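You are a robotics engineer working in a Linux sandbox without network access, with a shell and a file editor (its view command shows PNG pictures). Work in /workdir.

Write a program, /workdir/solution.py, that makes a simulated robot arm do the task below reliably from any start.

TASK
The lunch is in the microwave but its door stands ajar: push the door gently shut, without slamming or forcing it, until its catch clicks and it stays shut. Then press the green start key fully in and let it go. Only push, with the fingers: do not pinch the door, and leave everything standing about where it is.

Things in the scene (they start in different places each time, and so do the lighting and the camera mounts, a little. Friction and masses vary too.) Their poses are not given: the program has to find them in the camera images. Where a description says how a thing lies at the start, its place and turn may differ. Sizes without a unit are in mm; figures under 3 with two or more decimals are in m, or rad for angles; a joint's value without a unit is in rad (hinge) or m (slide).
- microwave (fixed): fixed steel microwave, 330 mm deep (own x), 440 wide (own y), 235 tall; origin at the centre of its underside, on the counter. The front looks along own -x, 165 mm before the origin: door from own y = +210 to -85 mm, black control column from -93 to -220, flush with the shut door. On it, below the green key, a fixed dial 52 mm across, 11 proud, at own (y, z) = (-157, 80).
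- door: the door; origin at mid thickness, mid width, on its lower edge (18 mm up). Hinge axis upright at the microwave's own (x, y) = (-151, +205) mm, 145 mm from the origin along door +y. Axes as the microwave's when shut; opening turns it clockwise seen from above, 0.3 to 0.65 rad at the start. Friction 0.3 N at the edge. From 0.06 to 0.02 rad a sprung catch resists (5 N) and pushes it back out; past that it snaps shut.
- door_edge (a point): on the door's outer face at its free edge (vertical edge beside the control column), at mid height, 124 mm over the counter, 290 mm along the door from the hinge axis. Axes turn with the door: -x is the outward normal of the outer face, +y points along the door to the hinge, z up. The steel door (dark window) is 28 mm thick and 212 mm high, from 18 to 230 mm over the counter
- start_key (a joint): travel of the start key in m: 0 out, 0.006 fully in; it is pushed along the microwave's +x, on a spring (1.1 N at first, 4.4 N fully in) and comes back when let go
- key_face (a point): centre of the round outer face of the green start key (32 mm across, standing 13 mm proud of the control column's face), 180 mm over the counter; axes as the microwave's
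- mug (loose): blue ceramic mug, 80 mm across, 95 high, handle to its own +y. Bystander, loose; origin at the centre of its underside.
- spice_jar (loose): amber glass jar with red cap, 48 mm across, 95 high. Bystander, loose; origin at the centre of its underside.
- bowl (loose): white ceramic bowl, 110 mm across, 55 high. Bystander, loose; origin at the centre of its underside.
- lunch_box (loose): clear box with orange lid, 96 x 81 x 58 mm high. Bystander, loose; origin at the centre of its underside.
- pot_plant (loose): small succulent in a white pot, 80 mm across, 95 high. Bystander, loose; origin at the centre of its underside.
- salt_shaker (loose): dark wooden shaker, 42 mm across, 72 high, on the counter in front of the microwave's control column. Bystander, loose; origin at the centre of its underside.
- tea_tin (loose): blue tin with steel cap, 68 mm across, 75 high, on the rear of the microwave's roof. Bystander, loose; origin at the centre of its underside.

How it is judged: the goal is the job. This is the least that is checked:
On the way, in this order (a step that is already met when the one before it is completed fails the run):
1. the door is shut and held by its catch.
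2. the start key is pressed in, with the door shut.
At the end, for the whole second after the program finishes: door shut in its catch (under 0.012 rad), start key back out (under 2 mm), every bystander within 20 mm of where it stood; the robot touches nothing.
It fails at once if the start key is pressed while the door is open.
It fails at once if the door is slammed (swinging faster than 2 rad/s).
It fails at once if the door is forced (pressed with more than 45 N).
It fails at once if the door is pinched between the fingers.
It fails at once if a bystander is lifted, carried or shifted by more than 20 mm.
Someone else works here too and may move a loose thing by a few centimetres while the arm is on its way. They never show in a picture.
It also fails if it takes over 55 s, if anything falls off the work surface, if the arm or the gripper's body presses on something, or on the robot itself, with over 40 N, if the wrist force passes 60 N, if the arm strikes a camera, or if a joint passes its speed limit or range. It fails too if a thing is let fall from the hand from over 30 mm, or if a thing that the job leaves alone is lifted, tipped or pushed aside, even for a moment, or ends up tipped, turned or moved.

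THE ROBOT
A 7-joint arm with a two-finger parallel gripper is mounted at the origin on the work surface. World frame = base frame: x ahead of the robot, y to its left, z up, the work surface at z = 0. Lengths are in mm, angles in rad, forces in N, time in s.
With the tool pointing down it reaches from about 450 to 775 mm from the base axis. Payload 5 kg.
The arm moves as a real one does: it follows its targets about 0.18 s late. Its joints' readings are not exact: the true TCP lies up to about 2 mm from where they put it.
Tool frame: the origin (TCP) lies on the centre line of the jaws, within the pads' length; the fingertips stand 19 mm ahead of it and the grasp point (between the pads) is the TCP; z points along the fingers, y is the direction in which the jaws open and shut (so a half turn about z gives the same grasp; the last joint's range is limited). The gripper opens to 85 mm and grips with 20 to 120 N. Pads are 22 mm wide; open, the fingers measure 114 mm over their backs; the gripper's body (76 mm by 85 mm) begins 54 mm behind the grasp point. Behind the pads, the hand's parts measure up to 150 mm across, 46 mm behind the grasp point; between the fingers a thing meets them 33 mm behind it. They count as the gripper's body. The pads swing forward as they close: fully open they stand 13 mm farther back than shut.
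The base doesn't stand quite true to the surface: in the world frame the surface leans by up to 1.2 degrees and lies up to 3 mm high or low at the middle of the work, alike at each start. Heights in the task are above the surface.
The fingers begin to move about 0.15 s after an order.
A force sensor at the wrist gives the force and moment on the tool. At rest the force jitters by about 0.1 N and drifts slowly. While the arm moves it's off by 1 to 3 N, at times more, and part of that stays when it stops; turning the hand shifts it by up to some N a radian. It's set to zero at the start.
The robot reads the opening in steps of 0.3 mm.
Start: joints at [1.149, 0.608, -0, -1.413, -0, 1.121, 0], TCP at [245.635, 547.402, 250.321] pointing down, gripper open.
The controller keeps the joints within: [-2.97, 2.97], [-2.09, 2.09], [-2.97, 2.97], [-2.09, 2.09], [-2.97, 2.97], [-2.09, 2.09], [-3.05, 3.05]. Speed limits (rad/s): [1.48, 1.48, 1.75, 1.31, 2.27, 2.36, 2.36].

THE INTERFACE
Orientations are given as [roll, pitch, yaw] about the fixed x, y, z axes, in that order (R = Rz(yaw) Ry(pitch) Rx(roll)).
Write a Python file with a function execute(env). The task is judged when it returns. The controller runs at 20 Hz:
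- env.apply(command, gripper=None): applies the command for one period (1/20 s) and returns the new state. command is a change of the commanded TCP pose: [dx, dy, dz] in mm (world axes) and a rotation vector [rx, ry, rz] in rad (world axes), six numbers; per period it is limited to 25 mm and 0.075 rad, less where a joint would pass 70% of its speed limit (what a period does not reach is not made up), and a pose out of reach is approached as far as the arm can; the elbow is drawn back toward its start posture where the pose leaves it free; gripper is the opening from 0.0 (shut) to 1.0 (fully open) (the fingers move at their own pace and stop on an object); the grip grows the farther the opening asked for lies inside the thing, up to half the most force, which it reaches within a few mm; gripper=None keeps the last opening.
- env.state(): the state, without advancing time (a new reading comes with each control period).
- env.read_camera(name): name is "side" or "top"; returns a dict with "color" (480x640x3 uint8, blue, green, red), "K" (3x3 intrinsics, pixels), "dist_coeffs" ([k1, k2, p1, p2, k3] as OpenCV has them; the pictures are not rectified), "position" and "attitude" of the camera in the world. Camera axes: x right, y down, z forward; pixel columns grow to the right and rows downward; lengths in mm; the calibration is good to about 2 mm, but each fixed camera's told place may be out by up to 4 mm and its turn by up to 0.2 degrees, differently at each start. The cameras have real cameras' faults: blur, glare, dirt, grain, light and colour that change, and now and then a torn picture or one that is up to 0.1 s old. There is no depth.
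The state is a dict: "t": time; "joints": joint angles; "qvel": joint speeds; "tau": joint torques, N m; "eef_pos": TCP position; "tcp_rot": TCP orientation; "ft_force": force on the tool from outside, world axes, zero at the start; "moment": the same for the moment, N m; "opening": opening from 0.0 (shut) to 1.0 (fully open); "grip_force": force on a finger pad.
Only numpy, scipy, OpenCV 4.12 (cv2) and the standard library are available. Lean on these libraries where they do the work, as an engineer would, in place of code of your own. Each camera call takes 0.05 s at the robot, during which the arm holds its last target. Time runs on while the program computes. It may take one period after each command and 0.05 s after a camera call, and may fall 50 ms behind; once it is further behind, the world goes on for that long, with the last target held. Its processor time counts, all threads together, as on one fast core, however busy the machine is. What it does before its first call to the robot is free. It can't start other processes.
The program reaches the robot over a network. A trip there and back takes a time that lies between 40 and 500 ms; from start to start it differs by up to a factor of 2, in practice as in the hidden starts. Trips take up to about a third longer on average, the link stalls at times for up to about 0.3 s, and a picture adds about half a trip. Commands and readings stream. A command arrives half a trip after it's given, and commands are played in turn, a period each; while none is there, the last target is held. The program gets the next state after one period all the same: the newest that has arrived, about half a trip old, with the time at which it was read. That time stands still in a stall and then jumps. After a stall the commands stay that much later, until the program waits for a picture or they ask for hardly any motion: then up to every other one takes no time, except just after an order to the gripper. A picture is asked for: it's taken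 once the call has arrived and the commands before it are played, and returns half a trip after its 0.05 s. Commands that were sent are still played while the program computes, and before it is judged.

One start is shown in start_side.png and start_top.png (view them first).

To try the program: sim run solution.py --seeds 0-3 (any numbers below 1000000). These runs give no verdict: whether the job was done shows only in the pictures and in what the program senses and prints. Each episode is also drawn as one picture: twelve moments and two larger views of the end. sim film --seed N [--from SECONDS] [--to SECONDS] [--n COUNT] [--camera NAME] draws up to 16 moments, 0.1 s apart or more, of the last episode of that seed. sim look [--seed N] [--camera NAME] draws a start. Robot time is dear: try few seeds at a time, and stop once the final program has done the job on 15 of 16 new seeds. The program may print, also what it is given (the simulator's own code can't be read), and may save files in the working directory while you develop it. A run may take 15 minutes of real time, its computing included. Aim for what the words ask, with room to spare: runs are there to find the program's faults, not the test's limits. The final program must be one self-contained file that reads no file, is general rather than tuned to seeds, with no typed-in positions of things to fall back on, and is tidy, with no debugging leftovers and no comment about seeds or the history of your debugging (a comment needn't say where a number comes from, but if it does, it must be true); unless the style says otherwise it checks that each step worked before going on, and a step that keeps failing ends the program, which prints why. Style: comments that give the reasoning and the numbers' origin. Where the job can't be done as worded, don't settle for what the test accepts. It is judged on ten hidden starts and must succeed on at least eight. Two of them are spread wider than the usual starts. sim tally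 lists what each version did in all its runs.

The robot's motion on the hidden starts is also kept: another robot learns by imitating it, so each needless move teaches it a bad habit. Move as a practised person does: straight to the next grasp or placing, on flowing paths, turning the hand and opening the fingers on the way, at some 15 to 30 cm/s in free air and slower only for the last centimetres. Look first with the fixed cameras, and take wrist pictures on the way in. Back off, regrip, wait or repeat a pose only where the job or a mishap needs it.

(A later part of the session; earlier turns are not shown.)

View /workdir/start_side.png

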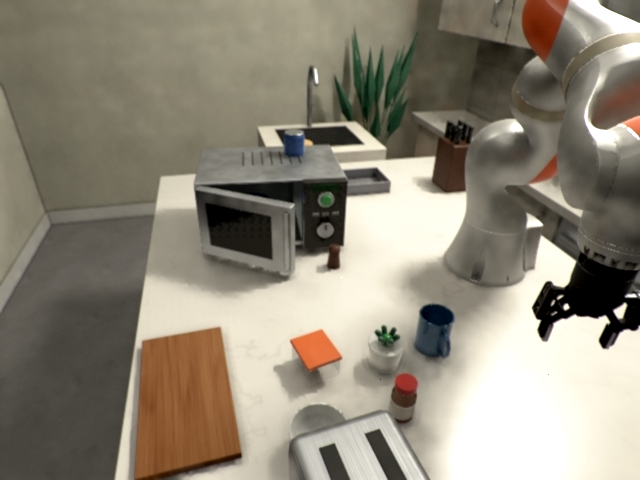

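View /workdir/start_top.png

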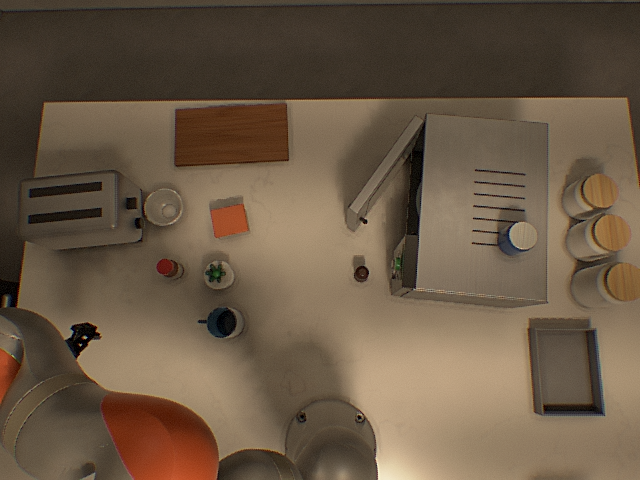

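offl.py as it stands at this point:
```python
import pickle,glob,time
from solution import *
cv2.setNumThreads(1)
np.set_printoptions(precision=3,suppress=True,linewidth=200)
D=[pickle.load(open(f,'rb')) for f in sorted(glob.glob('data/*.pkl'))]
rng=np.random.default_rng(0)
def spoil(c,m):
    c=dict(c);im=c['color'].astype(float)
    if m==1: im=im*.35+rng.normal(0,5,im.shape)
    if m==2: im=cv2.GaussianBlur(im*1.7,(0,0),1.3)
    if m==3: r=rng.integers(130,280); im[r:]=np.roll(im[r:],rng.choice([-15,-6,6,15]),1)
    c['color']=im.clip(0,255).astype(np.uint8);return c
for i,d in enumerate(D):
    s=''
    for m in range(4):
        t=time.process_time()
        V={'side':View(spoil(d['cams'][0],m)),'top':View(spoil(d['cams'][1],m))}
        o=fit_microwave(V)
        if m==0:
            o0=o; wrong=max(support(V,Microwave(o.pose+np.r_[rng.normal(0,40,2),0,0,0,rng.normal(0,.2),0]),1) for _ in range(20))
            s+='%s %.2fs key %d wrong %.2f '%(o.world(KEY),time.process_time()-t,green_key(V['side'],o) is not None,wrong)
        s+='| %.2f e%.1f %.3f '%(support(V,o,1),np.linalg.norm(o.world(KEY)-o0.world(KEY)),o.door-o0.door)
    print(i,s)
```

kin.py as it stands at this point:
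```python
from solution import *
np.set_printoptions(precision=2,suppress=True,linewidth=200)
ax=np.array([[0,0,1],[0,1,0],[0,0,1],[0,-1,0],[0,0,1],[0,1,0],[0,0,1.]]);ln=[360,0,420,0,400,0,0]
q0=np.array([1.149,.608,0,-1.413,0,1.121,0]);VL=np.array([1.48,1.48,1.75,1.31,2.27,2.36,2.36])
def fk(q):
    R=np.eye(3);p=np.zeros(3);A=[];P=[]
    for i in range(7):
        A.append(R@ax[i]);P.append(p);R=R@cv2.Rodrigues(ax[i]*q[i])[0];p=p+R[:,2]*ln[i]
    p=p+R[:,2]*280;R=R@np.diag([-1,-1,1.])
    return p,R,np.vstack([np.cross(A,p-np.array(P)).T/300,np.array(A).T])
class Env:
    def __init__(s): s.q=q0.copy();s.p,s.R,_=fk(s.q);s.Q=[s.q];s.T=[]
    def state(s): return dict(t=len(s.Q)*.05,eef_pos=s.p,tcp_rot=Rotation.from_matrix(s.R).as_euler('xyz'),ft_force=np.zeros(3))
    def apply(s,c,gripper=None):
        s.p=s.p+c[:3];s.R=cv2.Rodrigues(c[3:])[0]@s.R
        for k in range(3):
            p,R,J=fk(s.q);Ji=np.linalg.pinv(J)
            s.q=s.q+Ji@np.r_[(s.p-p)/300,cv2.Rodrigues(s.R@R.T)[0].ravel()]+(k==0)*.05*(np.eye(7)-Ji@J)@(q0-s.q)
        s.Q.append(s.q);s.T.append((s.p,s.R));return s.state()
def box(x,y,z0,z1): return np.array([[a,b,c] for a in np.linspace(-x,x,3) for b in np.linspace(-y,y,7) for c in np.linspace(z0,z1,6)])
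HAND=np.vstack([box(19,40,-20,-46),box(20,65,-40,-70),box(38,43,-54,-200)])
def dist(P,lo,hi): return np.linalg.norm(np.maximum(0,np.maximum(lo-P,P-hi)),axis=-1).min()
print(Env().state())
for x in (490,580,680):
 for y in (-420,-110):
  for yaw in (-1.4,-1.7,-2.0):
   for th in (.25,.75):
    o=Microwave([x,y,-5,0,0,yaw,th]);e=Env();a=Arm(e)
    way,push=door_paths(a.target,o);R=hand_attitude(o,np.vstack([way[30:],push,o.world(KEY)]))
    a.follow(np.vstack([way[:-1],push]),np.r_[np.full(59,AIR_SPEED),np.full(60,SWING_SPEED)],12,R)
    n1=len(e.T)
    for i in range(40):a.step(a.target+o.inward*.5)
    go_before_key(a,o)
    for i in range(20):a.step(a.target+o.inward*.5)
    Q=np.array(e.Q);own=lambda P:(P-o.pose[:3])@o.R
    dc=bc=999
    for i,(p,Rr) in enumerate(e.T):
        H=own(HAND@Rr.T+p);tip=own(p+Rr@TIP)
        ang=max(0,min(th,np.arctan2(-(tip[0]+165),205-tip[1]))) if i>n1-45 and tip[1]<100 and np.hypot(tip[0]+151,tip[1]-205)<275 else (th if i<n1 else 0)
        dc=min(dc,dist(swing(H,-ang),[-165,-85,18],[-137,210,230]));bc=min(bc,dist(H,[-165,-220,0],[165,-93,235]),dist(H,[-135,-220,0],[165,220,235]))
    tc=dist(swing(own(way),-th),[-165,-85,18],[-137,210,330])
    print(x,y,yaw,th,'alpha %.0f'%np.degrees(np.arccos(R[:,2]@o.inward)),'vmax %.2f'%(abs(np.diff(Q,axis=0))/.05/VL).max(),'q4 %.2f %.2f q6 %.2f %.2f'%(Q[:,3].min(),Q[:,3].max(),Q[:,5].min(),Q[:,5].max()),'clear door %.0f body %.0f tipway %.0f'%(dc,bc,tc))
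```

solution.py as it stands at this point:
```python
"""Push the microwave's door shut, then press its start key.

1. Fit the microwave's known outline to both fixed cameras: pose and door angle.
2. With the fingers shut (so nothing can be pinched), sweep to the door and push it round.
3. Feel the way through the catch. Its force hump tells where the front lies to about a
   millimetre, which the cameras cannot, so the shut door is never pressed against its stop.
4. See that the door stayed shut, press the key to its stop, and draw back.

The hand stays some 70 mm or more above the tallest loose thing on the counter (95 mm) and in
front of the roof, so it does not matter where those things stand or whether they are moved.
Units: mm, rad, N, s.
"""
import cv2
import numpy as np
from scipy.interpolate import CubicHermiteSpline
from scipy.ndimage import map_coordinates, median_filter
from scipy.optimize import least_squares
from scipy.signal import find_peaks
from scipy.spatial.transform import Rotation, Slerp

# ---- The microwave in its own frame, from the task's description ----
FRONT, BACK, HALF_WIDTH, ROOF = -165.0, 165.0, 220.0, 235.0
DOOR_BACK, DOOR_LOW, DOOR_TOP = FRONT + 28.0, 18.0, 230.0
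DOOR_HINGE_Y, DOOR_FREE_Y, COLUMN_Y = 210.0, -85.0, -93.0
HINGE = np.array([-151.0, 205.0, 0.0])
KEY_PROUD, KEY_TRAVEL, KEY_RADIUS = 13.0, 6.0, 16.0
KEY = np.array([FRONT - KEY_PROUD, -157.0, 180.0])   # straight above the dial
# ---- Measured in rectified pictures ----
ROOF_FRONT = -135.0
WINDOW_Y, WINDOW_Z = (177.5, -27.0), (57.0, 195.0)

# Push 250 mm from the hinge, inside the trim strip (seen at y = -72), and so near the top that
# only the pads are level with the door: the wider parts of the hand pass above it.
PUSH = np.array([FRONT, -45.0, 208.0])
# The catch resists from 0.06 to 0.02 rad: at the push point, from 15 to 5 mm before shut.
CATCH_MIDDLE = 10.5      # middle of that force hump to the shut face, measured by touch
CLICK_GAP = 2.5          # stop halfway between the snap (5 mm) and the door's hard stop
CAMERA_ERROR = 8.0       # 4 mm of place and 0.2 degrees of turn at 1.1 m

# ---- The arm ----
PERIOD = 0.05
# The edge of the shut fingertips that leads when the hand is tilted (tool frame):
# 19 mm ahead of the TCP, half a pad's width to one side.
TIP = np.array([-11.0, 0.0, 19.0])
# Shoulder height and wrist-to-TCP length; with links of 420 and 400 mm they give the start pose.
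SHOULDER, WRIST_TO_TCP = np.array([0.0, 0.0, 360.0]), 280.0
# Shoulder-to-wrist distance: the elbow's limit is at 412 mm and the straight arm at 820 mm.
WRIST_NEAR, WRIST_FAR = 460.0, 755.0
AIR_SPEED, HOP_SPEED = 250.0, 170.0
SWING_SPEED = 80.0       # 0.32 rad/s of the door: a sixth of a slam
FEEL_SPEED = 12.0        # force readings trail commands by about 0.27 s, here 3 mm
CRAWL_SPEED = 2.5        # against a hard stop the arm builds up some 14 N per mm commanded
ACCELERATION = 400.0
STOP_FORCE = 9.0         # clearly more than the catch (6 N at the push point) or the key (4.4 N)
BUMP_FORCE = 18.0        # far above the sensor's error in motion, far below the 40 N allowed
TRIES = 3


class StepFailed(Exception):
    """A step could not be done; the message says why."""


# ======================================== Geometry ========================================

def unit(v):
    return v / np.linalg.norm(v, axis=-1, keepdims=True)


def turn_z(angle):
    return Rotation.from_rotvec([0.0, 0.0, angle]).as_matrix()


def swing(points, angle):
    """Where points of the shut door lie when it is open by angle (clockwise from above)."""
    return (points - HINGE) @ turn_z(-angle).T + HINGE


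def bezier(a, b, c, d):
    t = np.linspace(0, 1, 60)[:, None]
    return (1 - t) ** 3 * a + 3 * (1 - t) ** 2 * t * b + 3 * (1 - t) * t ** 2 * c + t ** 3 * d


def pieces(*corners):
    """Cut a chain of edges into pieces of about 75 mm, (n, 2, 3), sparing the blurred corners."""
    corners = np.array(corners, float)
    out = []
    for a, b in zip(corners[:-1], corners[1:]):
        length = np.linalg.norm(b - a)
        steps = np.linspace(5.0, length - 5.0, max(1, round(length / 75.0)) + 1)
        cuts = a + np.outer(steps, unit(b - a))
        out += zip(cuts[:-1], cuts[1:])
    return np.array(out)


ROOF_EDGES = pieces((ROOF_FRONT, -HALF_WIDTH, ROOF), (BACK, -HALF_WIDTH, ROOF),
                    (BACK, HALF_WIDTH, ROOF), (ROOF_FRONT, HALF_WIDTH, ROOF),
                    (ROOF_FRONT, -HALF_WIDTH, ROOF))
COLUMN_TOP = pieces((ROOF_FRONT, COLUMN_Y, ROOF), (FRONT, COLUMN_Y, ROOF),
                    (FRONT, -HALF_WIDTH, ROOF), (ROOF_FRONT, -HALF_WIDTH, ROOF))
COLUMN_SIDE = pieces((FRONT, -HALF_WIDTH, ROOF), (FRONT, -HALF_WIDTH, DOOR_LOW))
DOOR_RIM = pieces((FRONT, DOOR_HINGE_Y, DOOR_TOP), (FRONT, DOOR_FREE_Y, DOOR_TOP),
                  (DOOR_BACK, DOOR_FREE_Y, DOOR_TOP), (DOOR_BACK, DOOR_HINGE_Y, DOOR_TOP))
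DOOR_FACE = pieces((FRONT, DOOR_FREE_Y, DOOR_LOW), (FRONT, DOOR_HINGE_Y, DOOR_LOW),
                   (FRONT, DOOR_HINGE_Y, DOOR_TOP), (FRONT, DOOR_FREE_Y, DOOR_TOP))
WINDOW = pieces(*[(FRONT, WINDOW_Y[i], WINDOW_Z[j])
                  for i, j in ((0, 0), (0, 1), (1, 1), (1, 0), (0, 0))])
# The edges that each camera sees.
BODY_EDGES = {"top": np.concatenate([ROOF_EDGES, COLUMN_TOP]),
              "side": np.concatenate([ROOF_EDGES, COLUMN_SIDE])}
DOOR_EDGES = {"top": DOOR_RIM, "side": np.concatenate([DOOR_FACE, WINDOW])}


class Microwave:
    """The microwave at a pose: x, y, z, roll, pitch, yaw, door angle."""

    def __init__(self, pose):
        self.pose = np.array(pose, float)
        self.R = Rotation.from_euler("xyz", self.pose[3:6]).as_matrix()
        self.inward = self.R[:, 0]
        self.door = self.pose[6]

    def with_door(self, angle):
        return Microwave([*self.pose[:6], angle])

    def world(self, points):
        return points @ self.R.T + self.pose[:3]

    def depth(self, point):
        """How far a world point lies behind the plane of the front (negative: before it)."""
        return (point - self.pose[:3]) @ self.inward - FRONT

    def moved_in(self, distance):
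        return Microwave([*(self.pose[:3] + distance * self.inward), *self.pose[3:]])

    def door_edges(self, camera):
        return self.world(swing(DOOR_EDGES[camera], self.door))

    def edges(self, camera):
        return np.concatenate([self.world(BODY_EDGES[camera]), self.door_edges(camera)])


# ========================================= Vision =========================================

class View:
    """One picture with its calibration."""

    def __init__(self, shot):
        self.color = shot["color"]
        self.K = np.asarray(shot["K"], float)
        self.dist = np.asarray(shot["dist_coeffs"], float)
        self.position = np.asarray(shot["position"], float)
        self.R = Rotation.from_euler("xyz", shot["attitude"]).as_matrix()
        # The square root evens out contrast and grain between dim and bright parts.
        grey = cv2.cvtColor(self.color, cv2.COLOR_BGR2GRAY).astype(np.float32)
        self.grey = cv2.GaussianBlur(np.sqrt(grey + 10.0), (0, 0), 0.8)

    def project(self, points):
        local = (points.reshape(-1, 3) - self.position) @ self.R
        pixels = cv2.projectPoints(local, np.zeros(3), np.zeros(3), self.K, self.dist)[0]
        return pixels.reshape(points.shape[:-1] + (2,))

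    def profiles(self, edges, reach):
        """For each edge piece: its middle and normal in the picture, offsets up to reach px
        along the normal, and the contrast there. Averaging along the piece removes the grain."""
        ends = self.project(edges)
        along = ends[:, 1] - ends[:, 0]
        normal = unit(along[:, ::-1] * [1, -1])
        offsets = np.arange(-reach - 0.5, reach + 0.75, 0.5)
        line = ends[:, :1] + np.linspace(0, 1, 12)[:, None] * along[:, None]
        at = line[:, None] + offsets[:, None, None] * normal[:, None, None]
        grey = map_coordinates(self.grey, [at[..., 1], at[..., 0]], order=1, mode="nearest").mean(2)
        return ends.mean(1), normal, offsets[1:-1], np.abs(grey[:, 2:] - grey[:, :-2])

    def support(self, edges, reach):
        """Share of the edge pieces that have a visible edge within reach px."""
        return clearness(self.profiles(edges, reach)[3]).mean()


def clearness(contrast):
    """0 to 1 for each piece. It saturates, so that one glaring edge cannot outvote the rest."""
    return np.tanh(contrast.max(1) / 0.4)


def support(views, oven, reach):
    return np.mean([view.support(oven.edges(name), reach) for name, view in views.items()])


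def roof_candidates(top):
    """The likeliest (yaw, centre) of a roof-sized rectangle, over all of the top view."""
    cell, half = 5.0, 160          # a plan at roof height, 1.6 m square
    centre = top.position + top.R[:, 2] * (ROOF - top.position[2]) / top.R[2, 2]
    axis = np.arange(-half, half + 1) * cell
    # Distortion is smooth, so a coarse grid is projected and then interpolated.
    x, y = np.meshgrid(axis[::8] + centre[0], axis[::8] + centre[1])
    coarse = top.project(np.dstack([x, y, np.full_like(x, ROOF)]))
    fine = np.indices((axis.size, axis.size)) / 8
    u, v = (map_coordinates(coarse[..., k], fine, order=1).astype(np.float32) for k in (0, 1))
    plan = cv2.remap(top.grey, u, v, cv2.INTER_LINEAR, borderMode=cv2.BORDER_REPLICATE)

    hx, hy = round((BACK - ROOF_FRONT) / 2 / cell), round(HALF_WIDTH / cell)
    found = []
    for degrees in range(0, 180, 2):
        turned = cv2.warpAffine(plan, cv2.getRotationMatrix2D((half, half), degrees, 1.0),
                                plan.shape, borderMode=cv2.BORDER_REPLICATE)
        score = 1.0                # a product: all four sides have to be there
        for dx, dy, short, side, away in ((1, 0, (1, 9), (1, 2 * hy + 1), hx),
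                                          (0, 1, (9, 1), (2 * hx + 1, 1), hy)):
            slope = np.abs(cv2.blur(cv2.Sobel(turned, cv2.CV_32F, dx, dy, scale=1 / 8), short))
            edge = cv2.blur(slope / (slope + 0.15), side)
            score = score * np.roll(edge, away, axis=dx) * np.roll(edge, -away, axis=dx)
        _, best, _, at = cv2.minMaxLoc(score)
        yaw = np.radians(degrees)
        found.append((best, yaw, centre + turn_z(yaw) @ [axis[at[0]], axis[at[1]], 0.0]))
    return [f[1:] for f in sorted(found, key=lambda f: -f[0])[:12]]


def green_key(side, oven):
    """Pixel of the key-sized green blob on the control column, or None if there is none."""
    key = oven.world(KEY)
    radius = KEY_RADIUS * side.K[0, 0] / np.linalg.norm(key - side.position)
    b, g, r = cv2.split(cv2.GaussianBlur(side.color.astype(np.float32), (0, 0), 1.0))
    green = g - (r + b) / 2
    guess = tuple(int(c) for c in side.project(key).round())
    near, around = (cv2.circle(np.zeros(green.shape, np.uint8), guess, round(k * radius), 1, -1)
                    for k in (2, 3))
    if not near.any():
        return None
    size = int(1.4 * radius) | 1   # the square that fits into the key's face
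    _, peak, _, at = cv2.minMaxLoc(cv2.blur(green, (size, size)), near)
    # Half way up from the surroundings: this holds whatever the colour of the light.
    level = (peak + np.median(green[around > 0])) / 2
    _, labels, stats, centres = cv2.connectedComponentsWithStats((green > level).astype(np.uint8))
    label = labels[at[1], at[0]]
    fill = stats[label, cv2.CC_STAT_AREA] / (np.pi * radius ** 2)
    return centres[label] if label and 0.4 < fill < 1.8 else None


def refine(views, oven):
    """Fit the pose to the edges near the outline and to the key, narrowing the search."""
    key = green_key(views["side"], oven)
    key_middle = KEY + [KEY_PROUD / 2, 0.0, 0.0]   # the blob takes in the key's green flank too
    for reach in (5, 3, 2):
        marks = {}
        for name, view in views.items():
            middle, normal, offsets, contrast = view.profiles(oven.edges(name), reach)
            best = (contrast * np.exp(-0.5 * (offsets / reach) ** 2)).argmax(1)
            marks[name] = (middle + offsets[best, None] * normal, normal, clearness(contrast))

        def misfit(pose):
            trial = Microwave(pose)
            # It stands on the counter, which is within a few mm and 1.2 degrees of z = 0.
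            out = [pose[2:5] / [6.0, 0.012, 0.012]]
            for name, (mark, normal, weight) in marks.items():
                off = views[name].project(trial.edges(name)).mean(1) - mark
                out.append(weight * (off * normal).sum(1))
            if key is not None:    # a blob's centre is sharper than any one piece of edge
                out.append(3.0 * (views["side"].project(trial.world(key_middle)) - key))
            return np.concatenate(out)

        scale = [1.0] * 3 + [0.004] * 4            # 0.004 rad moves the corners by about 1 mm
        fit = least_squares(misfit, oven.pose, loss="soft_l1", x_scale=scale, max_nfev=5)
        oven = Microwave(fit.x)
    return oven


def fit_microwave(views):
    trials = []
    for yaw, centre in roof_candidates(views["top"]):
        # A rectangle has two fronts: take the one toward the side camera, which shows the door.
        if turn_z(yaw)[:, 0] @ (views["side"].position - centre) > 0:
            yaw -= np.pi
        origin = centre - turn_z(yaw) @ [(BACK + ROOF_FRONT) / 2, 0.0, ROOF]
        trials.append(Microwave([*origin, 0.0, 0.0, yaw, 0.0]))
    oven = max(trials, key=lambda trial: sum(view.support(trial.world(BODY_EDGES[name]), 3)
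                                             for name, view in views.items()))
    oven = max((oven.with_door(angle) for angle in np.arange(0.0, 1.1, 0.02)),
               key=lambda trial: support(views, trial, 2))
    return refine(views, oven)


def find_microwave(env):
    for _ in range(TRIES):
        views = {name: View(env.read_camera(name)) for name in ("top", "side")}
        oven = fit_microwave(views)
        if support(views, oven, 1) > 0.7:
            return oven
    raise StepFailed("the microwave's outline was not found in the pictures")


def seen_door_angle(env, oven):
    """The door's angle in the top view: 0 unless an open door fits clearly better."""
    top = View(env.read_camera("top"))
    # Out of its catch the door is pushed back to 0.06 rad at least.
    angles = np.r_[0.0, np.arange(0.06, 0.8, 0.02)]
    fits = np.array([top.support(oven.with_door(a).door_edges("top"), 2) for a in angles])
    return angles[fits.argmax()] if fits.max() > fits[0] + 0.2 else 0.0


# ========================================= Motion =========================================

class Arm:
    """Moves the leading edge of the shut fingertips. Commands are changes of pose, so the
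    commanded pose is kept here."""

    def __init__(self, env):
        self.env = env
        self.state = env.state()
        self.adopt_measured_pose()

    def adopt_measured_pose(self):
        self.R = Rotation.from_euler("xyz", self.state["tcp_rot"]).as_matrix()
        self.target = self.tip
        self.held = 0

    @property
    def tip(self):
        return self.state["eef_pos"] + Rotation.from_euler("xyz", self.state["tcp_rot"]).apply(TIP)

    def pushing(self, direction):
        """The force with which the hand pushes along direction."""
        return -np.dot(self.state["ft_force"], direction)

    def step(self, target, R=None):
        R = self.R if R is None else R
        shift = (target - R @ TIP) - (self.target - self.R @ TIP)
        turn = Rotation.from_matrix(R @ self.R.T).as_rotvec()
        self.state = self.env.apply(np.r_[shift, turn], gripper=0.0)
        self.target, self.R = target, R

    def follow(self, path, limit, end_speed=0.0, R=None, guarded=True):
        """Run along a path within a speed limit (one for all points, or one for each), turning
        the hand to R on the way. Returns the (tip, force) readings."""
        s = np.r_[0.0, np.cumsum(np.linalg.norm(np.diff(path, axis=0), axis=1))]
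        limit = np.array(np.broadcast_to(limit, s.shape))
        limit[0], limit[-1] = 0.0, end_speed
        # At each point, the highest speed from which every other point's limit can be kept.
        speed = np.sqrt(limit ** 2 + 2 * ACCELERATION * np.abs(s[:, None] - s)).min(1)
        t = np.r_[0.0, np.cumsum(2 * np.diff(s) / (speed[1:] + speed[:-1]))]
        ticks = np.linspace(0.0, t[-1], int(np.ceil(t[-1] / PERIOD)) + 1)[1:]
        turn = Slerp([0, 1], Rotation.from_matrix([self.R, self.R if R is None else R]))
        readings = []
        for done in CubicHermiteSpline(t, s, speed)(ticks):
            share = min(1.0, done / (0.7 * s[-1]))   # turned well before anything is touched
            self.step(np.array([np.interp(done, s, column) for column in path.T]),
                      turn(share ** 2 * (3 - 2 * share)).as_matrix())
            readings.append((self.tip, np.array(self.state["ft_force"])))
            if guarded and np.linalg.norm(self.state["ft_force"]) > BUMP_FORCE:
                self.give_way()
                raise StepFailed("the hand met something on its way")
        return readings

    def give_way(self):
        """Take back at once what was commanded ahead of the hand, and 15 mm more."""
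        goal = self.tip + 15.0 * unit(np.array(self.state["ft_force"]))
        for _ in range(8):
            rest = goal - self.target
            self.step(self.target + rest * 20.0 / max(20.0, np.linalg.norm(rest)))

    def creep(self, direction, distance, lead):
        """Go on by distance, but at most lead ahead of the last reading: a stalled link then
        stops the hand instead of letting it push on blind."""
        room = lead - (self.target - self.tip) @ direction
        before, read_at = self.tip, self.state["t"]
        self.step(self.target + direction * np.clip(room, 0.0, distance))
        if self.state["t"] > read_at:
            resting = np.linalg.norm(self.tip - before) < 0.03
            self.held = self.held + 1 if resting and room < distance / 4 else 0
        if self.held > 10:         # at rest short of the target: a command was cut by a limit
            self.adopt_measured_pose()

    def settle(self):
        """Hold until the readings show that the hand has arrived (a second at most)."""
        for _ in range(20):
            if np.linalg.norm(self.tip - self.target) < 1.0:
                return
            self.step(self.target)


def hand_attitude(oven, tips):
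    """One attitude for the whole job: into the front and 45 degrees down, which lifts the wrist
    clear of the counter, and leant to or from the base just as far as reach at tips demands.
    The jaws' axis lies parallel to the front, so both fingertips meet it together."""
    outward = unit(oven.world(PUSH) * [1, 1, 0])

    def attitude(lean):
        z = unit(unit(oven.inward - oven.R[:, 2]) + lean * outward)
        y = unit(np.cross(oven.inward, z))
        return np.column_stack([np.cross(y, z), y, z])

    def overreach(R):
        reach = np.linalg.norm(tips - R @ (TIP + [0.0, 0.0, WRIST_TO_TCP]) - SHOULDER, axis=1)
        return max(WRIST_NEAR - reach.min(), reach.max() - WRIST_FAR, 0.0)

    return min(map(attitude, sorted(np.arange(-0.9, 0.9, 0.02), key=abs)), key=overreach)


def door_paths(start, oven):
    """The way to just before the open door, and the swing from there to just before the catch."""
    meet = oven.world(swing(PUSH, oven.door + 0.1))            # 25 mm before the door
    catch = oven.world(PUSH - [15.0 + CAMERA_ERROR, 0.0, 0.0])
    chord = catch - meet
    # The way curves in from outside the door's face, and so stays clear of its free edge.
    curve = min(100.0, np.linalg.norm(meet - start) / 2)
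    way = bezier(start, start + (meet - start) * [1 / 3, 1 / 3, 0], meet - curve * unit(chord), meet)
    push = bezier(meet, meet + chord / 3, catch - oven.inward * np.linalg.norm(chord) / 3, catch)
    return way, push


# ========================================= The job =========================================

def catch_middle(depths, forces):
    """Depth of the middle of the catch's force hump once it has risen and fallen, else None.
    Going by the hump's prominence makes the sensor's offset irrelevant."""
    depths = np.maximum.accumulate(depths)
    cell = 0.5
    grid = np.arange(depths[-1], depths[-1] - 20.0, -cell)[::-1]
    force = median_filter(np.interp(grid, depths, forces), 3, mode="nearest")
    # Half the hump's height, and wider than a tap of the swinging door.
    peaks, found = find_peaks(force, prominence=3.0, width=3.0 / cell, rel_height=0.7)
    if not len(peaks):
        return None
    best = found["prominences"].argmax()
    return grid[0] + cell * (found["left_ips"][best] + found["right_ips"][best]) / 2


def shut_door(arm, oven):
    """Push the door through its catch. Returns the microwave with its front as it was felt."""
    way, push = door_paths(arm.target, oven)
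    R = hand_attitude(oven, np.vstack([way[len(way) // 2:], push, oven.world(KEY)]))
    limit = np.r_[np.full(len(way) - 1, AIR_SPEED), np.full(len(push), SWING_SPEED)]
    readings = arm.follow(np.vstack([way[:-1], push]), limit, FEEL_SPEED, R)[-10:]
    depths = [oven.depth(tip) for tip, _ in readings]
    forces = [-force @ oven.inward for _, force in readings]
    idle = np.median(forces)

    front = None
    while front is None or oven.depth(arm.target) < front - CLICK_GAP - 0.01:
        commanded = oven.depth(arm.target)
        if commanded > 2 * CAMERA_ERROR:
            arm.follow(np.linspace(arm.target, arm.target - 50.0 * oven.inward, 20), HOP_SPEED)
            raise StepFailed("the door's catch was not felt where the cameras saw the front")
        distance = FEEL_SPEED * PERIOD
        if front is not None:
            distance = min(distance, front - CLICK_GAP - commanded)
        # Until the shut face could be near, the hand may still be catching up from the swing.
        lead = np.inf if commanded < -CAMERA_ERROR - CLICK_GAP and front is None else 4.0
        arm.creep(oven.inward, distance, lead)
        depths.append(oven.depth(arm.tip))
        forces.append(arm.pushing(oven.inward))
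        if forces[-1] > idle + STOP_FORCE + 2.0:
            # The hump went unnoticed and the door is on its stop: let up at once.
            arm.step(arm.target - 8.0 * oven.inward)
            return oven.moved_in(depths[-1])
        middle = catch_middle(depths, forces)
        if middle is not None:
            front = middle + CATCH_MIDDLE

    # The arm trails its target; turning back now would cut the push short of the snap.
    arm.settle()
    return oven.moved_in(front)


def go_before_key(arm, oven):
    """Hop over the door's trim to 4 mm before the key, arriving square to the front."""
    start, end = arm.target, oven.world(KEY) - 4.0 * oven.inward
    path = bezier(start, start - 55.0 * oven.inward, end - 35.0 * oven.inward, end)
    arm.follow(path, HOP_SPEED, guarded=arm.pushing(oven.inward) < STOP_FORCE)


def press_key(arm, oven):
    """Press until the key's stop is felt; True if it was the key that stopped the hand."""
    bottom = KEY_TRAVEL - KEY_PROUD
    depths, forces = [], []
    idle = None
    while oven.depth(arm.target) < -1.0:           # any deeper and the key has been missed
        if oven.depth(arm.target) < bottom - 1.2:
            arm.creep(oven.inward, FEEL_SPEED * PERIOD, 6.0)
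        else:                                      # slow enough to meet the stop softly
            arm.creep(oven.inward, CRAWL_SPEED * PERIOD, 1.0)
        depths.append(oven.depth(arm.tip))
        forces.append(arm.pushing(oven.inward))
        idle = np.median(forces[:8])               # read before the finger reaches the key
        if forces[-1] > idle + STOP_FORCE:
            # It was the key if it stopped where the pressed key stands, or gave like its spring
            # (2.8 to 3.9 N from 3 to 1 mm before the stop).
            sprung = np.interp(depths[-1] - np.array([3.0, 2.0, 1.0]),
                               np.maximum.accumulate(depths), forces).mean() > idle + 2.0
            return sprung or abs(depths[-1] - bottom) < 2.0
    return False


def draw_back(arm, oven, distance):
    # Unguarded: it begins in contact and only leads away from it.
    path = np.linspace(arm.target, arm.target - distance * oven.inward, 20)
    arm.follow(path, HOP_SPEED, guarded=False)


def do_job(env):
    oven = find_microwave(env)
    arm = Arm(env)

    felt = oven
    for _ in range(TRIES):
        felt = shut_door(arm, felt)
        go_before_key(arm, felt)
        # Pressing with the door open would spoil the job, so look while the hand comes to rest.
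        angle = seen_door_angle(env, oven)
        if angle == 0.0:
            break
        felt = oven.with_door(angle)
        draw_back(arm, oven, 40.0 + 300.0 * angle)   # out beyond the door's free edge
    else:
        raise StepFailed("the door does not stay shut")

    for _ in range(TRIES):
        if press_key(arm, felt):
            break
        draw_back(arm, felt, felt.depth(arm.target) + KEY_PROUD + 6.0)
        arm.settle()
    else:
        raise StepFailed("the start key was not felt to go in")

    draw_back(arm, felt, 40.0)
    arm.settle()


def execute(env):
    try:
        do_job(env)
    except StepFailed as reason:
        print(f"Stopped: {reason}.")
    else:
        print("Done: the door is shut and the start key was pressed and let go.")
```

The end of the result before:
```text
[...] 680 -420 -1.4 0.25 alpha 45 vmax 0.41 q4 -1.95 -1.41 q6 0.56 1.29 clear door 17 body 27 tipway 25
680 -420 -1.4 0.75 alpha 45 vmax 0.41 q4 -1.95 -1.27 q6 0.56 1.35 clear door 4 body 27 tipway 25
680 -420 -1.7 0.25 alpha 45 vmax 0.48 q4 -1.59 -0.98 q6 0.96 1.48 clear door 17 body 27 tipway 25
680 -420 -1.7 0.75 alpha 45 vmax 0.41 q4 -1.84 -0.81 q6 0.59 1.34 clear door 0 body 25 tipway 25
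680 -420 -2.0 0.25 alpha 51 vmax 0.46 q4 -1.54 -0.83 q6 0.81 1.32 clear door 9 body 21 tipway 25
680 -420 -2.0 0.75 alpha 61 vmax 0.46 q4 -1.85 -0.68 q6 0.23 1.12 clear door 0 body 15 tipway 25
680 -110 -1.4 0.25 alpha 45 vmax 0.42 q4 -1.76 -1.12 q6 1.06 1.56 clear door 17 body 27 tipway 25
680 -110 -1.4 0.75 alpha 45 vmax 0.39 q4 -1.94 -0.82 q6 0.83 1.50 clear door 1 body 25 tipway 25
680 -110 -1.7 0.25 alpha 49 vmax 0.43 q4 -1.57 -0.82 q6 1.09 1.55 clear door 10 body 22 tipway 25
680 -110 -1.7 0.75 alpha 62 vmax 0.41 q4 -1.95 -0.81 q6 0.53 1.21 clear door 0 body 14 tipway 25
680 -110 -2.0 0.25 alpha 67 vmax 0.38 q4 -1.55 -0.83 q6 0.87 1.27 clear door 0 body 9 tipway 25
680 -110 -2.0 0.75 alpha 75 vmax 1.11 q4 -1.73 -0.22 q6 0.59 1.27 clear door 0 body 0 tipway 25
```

```bash
cd /workdir; python3 - <<'E'
s=open('solution.py').read()
def rep(a,b):
    global s
    assert s.count(a)==1,a
    s=s.replace(a,b)
def between(a,b,new):
    global s
    i=s.index(a);j=s.index(b,i);s=s[:i]+new+s[j:]
rep('WINDOW_Y, WINDOW_Z = (177.5, -27.0), (57.0, 195.0)\n','WINDOW_Y, WINDOW_Z = (177.5, -27.0), (57.0, 195.0)\nVENT_X, VENT_LENGTH, VENT_YS = 50.0, 120.0, np.arange(-90.0, 91.0, 30.0)   # dark slots in the roof\n')
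rep('WRIST_NEAR, WRIST_FAR = 460.0','WRIST_NEAR, WRIST_FAR = 450.0')
rep('''def roof_candidates(top):
    """The likeliest (yaw, centre) of a roof-sized rectangle, over all of the top view."""''','''def roof_candidates(top, side):
    """The likeliest poses of the roof, by its four edges and its vents, over all of the top view
    and every turn that shows the front to the side camera."""''')
between('    hx, hy = round(','def green_key','''    def along(response, length, dx):
        """Saturated response, averaged over a line of that length along y (dx = 1) or x."""
        response = np.maximum(response, 0.0)
        cells = round(length / cell) | 1
        return cv2.blur(response / (response + 0.15), (1, cells) if dx else (cells, 1))

    def at_own(image, x, y):
        """The image shifted so that each cell holds what lies at own (x, y) from it."""
        return np.roll(image, (-round(y / cell), -round(x / cell)), axis=(0, 1))

    away = np.degrees(np.arctan2(side.R[1, 2], side.R[0, 2]))
    found = []
    for degrees in away + np.arange(-80.0, 80.0, 2.0):
        turned = cv2.warpAffine(plan, cv2.getRotationMatrix2D((half, half), degrees, 1.0),
                                plan.shape, borderMode=cv2.BORDER_REPLICATE)
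        # A short blur along each edge first, so that grain cancels instead of adding up.
        across_x, across_y = cv2.blur(turned, (1, 9)), cv2.blur(turned, (9, 1))
        ends = along(np.abs(cv2.Sobel(across_x, -1, 1, 0, scale=1 / 8)), 2 * HALF_WIDTH, 1)
        flanks = along(np.abs(cv2.Sobel(across_y, -1, 0, 1, scale=1 / 8)), BACK - ROOF_FRONT, 0)
        slots = along(cv2.blur(across_y, (1, 5)) - across_y, VENT_LENGTH, 0)
        # The vents stay visible where glare merges the roof with the counter.
        score = (at_own(ends, ROOF_FRONT, 0) + at_own(ends, BACK, 0)
                 + sum(at_own(flanks, (BACK + ROOF_FRONT) / 2, y) for y in (-HALF_WIDTH, HALF_WIDTH))
                 + 0.5 * sum(at_own(slots, VENT_X, y) for y in VENT_YS))
        _, best, _, at = cv2.minMaxLoc(score)
        yaw = np.radians(degrees)
        origin = centre + turn_z(yaw) @ [axis[at[0]], axis[at[1]], -ROOF]
        found.append((best, [*origin, 0.0, 0.0, yaw, 0.0]))
    return [Microwave(pose) for _, pose in sorted(found, reverse=True)[:8]]


''')
between('def fit_microwave','def seen_door_angle','''def fit_microwave(views):
    oven = max(roof_candidates(views["top"], views["side"]),
               key=lambda trial: sum(view.support(trial.world(BODY_EDGES[name]), 3)
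                                     for name, view in views.items()))
    # The door starts at 0.3 to 0.65 rad; search well beyond that on both sides.
    oven = max((oven.with_door(angle) for angle in np.arange(0.14, 0.95, 0.02)),
               key=lambda trial: support(views, trial, 2))
    return refine(views, oven)


def find_microwave(env):
    """Fit pairs of pictures until two fits agree: a torn picture can fit well in a wrong place."""
    def landmarks(oven):
        return oven.world(np.array([KEY, PUSH, swing(PUSH, oven.door)]))

    fits = []
    for _ in range(2 * TRIES):
        views = {name: View(env.read_camera(name)) for name in ("top", "side")}
        oven = fit_microwave(views)
        # In trial pictures right fits had a support of 0.8 to 0.95, less with added grain or
        # glare. A weaker fit counts only if the green key is where it says.
        if support(views, oven, 1) < (0.75 if green_key(views["side"], oven) is None else 0.55):
            continue
        for other in fits:
            if np.linalg.norm(landmarks(oven) - landmarks(other), axis=1).max() < 5.0:
                return Microwave((oven.pose + other.pose) / 2)
        fits.append(oven)
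    raise StepFailed("the microwave was not found reliably in the pictures")


''')
rep('''end_speed=0.0, R=None, guarded=True):
        """Run along a path within a speed limit (one for all points, or one for each), turning
        the hand to R on the way. Returns the (tip, force) readings."""''','''end_speed=0.0, attitudes=None, guarded=True):
        """Run along a path within a speed limit (one for all points, or one for each), with the
        hand's attitude at each point if it is to turn. Returns the (tip, force) readings."""''')
rep('''        turn = Slerp([0, 1], Rotation.from_matrix([self.R, self.R if R is None else R]))
''','''        turn = Slerp(s, Rotation.from_matrix([self.R] * len(s) if attitudes is None else attitudes))
''')
rep('''        for done in CubicHermiteSpline(t, s, speed)(ticks):
            share = min(1.0, done / (0.7 * s[-1]))   # turned well before anything is touched
            self.step(np.array([np.interp(done, s, column) for column in path.T]),
                      turn(share ** 2 * (3 - 2 * share)).as_matrix())
''','''        for done in CubicHermiteSpline(t, s, speed)(ticks).clip(0.0, s[-1]):
            self.step(np.array([np.interp(done, s, column) for column in path.T]),
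                      turn(done).as_matrix())
''')
between('def hand_attitude','# ========================================= The job','''def hand_attitude(inward, tips):
    """The attitude for pushing along inward: 45 degrees down, which lifts the wrist clear of the
    counter, and leant to or from the base just as far as the arm's reach at tips demands. The
    jaws' axis lies parallel to the pushed face, which keeps the knuckles away from it."""
    outward = unit(tips.mean(0) * [1, 1, 0])

    def attitude(lean):
        z = unit(unit(inward - [0.0, 0.0, 1.0]) + lean * outward)
        y = unit(np.cross(inward, z))
        return np.column_stack([np.cross(y, z), y, z])

    def overreach(R):
        reach = np.linalg.norm(tips - R @ (TIP + [0.0, 0.0, WRIST_TO_TCP]) - SHOULDER, axis=1)
        return max(WRIST_NEAR - reach.min(), reach.max() - WRIST_FAR, 0.0)

    return min(map(attitude, sorted(np.arange(-0.9, 0.9, 0.02), key=abs)), key=overreach)


def turning(first, last, count):
    """count attitudes that ease from first to last."""
    share = np.linspace(0, 1, count)
    return Slerp([0, 1], Rotation.from_matrix([first, last]))(share ** 2 * (3 - 2 * share)).as_matrix()


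def swing_door(arm, oven):
    """In one move, go to the open door and push it round to just before its catch, the hand
    turning with it. Returns the readings on the way."""
    start = arm.target
    meet = oven.world(swing(PUSH, oven.door + 0.1))            # 25 mm before the door
    catch = oven.world(PUSH - [15.0 + CAMERA_ERROR, 0.0, 0.0])
    chord = catch - meet
    # The way curves in from outside the door's face, and so stays clear of its free edge.
    curve = min(100.0, np.linalg.norm(meet - start) / 2)
    way = bezier(start, start + (meet - start) * [1 / 3, 1 / 3, 0], meet - curve * unit(chord), meet)
    push = bezier(meet, meet + chord / 3, catch - oven.inward * np.linalg.norm(chord) / 3, catch)

    at_open = hand_attitude(oven.R @ turn_z(-oven.door)[:, 0], way[-len(way) // 4:])
    # The second attitude serves for the key as well.
    at_shut = hand_attitude(oven.inward, np.array([push[len(push) // 2], catch, oven.world(KEY)]))
    attitudes = np.concatenate([turning(arm.R, at_open, len(way))[:-1],
                                turning(at_open, at_shut, len(push))])
    limit = np.r_[np.full(len(way) - 1, AIR_SPEED), np.full(len(push), SWING_SPEED)]
    return arm.follow(np.vstack([way[:-1], push]), limit, FEEL_SPEED, attitudes)


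''')
between('    way, push = door_paths(arm.target, oven)','    depths = [oven.depth(tip)','    readings = swing_door(arm, oven)[-10:]\n')
open('solution.py','w').write(s)
k=open('kin.py').read()
i=k.index('    way,push=door_paths');j=k.index('    n1=')
k=k[:i]+'    swing_door(a,o);R=a.R\n'+k[j:]
k=k.replace("tc=dist(swing(own(way),-th),[-165,-85,18],[-137,210,330])","tc=min((HAND@Rr.T+p)[:,2].min() for p,Rr in e.T)").replace('tipway','lowest').replace('(.25,.75)','(.3,.7)').replace('(490,580,680)','(500,580,660)').replace('(-1.4,-1.7,-2.0)','(-1.45,-1.7,-1.95)')
k=k.replace("if i>n1-45 and tip[1]<100 and np.hypot(tip[0]+151,tip[1]-205)<275 else (th if i<n1 else 0)","if False else (0 if i>=n1+40 else max(0,min(th,np.arctan2(-(tip[0]+151),205-tip[1])-np.arcsin(14/np.hypot(tip[0]+151,tip[1]-205)))) if np.hypot(tip[0]+151,tip[1]-205)<270 else th)")
open('kin.py','w').write(k)
E
OMP_NUM_THREADS=1 python3 offl.py; python3 kin.py
```

```text
0 [ 438.201 -105.119  177.529] 0.23s key 1 wrong 0.54 | 0.91 e0.0 0.000 | 0.78 e0.8 -0.003 | 0.81 e0.6 -0.004 | 0.70 e15.5 -0.047 
1 [ 487.949 -101.596  175.152] 0.22s key 1 wrong 0.62 | 0.88 e0.0 0.000 | 0.75 e0.7 0.002 | 0.84 e0.6 0.000 | 0.75 e12.8 0.034 
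2 [498.709 -31.266 170.752] 0.21s key 1 wrong 0.46 | 0.88 e0.0 0.000 | 0.73 e0.2 -0.001 | 0.78 e0.6 -0.008 | 0.70 e16.2 0.014 
3 [533.397 -90.954 170.488] 0.21s key 1 wrong 0.55 | 0.88 e0.0 0.000 | 0.72 e1.1 -0.004 | 0.83 e1.1 -0.000 | 0.66 e21.4 -0.118 
4 [503.083  36.678 175.35 ] 0.20s key 1 wrong 0.56 | 0.93 e0.0 0.000 | 0.83 e0.2 0.000 | 0.78 e2.9 -0.009 | 0.75 e19.7 -0.027 
5 [423.206 -46.885 177.242] 0.20s key 1 wrong 0.54 | 0.93 e0.0 0.000 | 0.81 e0.4 0.000 | 0.86 e1.3 -0.000 | 0.78 e15.0 -0.050 
6 [424.255 -20.19  175.961] 0.21s key 1 wrong 0.42 | 0.90 e0.0 0.000 | 0.76 e0.5 0.001 | 0.82 e0.6 -0.000 | 0.83 e0.6 0.008 
7 [ 466.356 -108.865  173.688] 0.20s key 1 wrong 0.63 | 0.92 e0.0 0.000 | 0.81 e0.3 0.000 | 0.78 e0.3 -0.006 | 0.83 e9.8 -0.021 
8 [429.215 -42.512 179.753] 0.19s key 1 wrong 0.57 | 0.94 e0.0 0.000 | 0.85 e0.8 0.000 | 0.84 e0.4 -0.001 | 0.87 e17.5 -0.016 
9 [488.663 -99.065 169.933] 0.20s key 1 wrong 0.56 | 0.92 e0.0 0.000 | 0.79 e0.8 0.006 | 0.77 e2.2 -0.047 | 0.69 e39.8 0.002 
10 [484.677  40.296 176.9  ] 0.21s key 1 wrong 0.75 | 0.83 e0.0 0.000 | 0.74 e0.9 -0.001 | 0.24 e742.1 -0.322 | 0.69 e36.8 0.018 
11 [ 525.996 -105.682  171.573] 0.20s key 1 wrong 0.49 | 0.91 e0.0 0.000 | 0.75 e0.7 -0.000 | 0.85 e0.5 0.003 | 0.72 e2.7 0.006 
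12 [445.681 -93.515 177.173] 0.21s key 1 wrong 0.66 | 0.90 e0.0 0.000 | 0.80 e1.0 -0.002 | 0.74 e3.2 0.006 | 0.72 e15.4 0.049 
13 [490.451 -82.621 179.185] 0.20s key 1 wrong 0.55 | 0.91 e0.0 0.000 | 0.75 e1.0 0.001 | 0.84 e0.8 -0.000 | 0.73 e14.3 -0.043 
14 [ 399.702 -184.132  174.686] 0.21s key 1 wrong 0.48 | 0.85 e0.0 0.000 | 0.73 e1.0 -0.003 | 0.63 e0.6 -0.009 | 0.70 e6.4 0.004 
15 [505.163  76.675 179.964] 0.21s key 1 wrong 0.50 | 0.92 e0.0 0.000 | 0.81 e1.8 -0.001 | 0.80 e1.1 0.003 | 0.71 e35.7 -0.058 
16 [ 469.097 -181.852  172.195] 0.21s key 1 wrong 0.68 | 0.95 e0.0 0.000 | 0.87 e1.0 0.004 | 0.83 e2.5 0.003 | 0.83 e3.6 0.009 
17 [ 395.123 -144.455  177.681] 0.20s key 1 wrong 0.59 | 0.90 e0.0 0.000 | 0.73 e0.8 -0.005 | 0.83 e1.3 -0.014 | 0.73 e4.1 0.005 
18 [ 437.404 -141.473  172.412] 0.20s key 1 wrong 0.71 | 0.93 e0.0 0.000 | 0.82 e0.6 0.001 | 0.69 e1.8 -0.009 | 0.75 e40.1 -0.019 
19 [497.74   -7.745 179.447] 0.20s key 1 wrong 0.56 | 0.94 e0.0 0.000 | 0.83 e1.3 -0.001 | 0.78 e1.7 0.002 | 0.82 e10.3 -0.032 
{'t': 0.05, 'eef_pos': array([245.62, 547.36, 250.67]), 'tcp_rot': array([3.14, 0.  , 1.15]), 'ft_force': array([0., 0., 0.])}
500 -420 -1.45 0.3 alpha 64 vmax 0.55 q4 -1.98 -1.41 q6 1.01 1.24 clear door 10 body 14 lowest 174
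500 -420 -1.45 0.7 alpha 64 vmax 0.41 q4 -1.97 -1.36 q6 1.01 1.49 clear door 11 body 15 lowest 173
500 -420 -1.7 0.3 alpha 49 vmax 0.39 q4 -1.98 -1.41 q6 0.96 1.34 clear door 20 body 27 lowest 174
500 -420 -1.7 0.7 alpha 48 vmax 0.47 q4 -1.98 -0.84 q6 0.96 1.78 clear door 20 body 27 lowest 173
500 -420 -1.95 0.3 alpha 45 vmax 0.46 q4 -1.83 -0.97 q6 1.02 1.62 clear door 21 body 27 lowest 181
500 -420 -1.95 0.7 alpha 45 vmax 0.48 q4 -1.83 -0.83 q6 1.02 1.49 clear door 9 body 27 lowest 181
500 -110 -1.45 0.3 alpha 46 vmax 0.37 q4 -1.98 -1.36 q6 1.11 1.53 clear door 22 body 28 lowest 169
500 -110 -1.45 0.7 alpha 46 vmax 0.46 q4 -1.98 -0.91 q6 1.12 1.77 clear door 20 body 29 lowest 169
500 -110 -1.7 0.3 alpha 45 vmax 0.42 q4 -1.85 -1.00 q6 1.11 1.75 clear door 21 body 27 lowest 181
500 -110 -1.7 0.7 alpha 45 vmax 0.45 q4 -1.85 -0.86 q6 1.12 1.57 clear door 10 body 27 lowest 181
500 -110 -1.95 0.3 alpha 45 vmax 0.43 q4 -1.54 -0.87 q6 1.11 1.68 clear door 17 body 27 lowest 181
500 -110 -1.95 0.7 alpha 45 vmax 0.43 q4 -1.54 -0.85 q6 1.11 1.62 clear door 10 body 27 lowest 181
580 -420 -1.45 0.3 alpha 53 vmax 0.40 q4 -1.98 -1.41 q6 0.82 1.22 clear door 18 body 24 lowest 175
580 -420 -1.45 0.7 alpha 52 vmax 0.40 q4 -1.97 -1.02 q6 0.82 1.63 clear door 18 body 24 lowest 175
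580 -420 -1.7 0.3 alpha 45 vmax 0.41 q4 -1.91 -1.13 q6 0.83 1.46 clear door 21 body 27 lowest 181
580 -420 -1.7 0.7 alpha 45 vmax 0.44 q4 -1.91 -0.83 q6 0.83 1.53 clear door 14 body 27 lowest 181
580 -420 -1.95 0.3 alpha 45 vmax 0.46 q4 -1.61 -0.82 q6 1.09 1.53 clear door 19 body 27 lowest 181
580 -420 -1.95 0.7 alpha 45 vmax 0.46 q4 -1.59 -0.82 q6 1.07 1.36 clear door 1 body 27 lowest 181
580 -110 -1.45 0.3 alpha 45 vmax 0.41 q4 -1.96 -1.12 q6 1.08 1.61 clear door 21 body 27 lowest 181
580 -110 -1.45 0.7 alpha 45 vmax 0.42 q4 -1.96 -0.87 q6 1.08 1.59 clear door 11 body 27 lowest 181
580 -110 -1.7 0.3 alpha 45 vmax 0.41 q4 -1.64 -0.88 q6 1.11 1.64 clear door 18 body 27 lowest 181
580 -110 -1.7 0.7 alpha 45 vmax 0.41 q4 -1.64 -0.84 q6 1.12 1.49 clear door 5 body 27 lowest 181
580 -110 -1.95 0.3 alpha 48 vmax 0.44 q4 -1.46 -0.84 q6 1.11 1.57 clear door 10 body 23 lowest 178
580 -110 -1.95 0.7 alpha 53 vmax 0.40 q4 -1.54 -0.84 q6 1.06 1.36 clear door 4 body 20 lowest 175
660 -420 -1.45 0.3 alpha 45 vmax 0.40 q4 -1.96 -1.29 q6 0.60 1.28 clear door 21 body 27 lowest 181
660 -420 -1.45 0.7 alpha 45 vmax 0.40 q4 -1.96 -0.85 q6 0.60 1.56 clear door 18 body 27 lowest 181
660 -420 -1.7 0.3 alpha 45 vmax 0.46 q4 -1.65 -0.83 q6 0.93 1.52 clear door 21 body 27 lowest 181
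660 -420 -1.7 0.7 alpha 45 vmax 0.46 q4 -1.65 -0.82 q6 0.93 1.28 clear door 6 body 27 lowest 181
660 -420 -1.95 0.3 alpha 46 vmax 0.51 q4 -1.60 -0.84 q6 1.08 1.30 clear door 12 body 24 lowest 174
660 -420 -1.95 0.7 alpha 48 vmax 0.46 q4 -1.56 -0.76 q6 0.89 1.12 clear door 0 body 23 lowest 169
660 -110 -1.45 0.3 alpha 45 vmax 0.44 q4 -1.75 -0.85 q6 1.11 1.68 clear door 21 body 27 lowest 181
660 -110 -1.45 0.7 alpha 45 vmax 0.42 q4 -1.75 -0.84 q6 1.11 1.40 clear door 5 body 27 lowest 181
660 -110 -1.7 0.3 alpha 46 vmax 0.48 q4 -1.45 -0.85 q6 1.11 1.52 clear door 13 body 26 lowest 180
660 -110 -1.7 0.7 alpha 48 vmax 0.44 q4 -1.56 -0.82 q6 1.05 1.34 clear door 2 body 23 lowest 174
660 -110 -1.95 0.3 alpha 57 vmax 0.44 q4 -1.45 -0.83 q6 1.11 1.31 clear door 3 body 18 lowest 173
660 -110 -1.95 0.7 alpha 62 vmax 0.74 q4 -1.55 -0.36 q6 0.97 1.31 clear door 0 body 14 lowest 171
```

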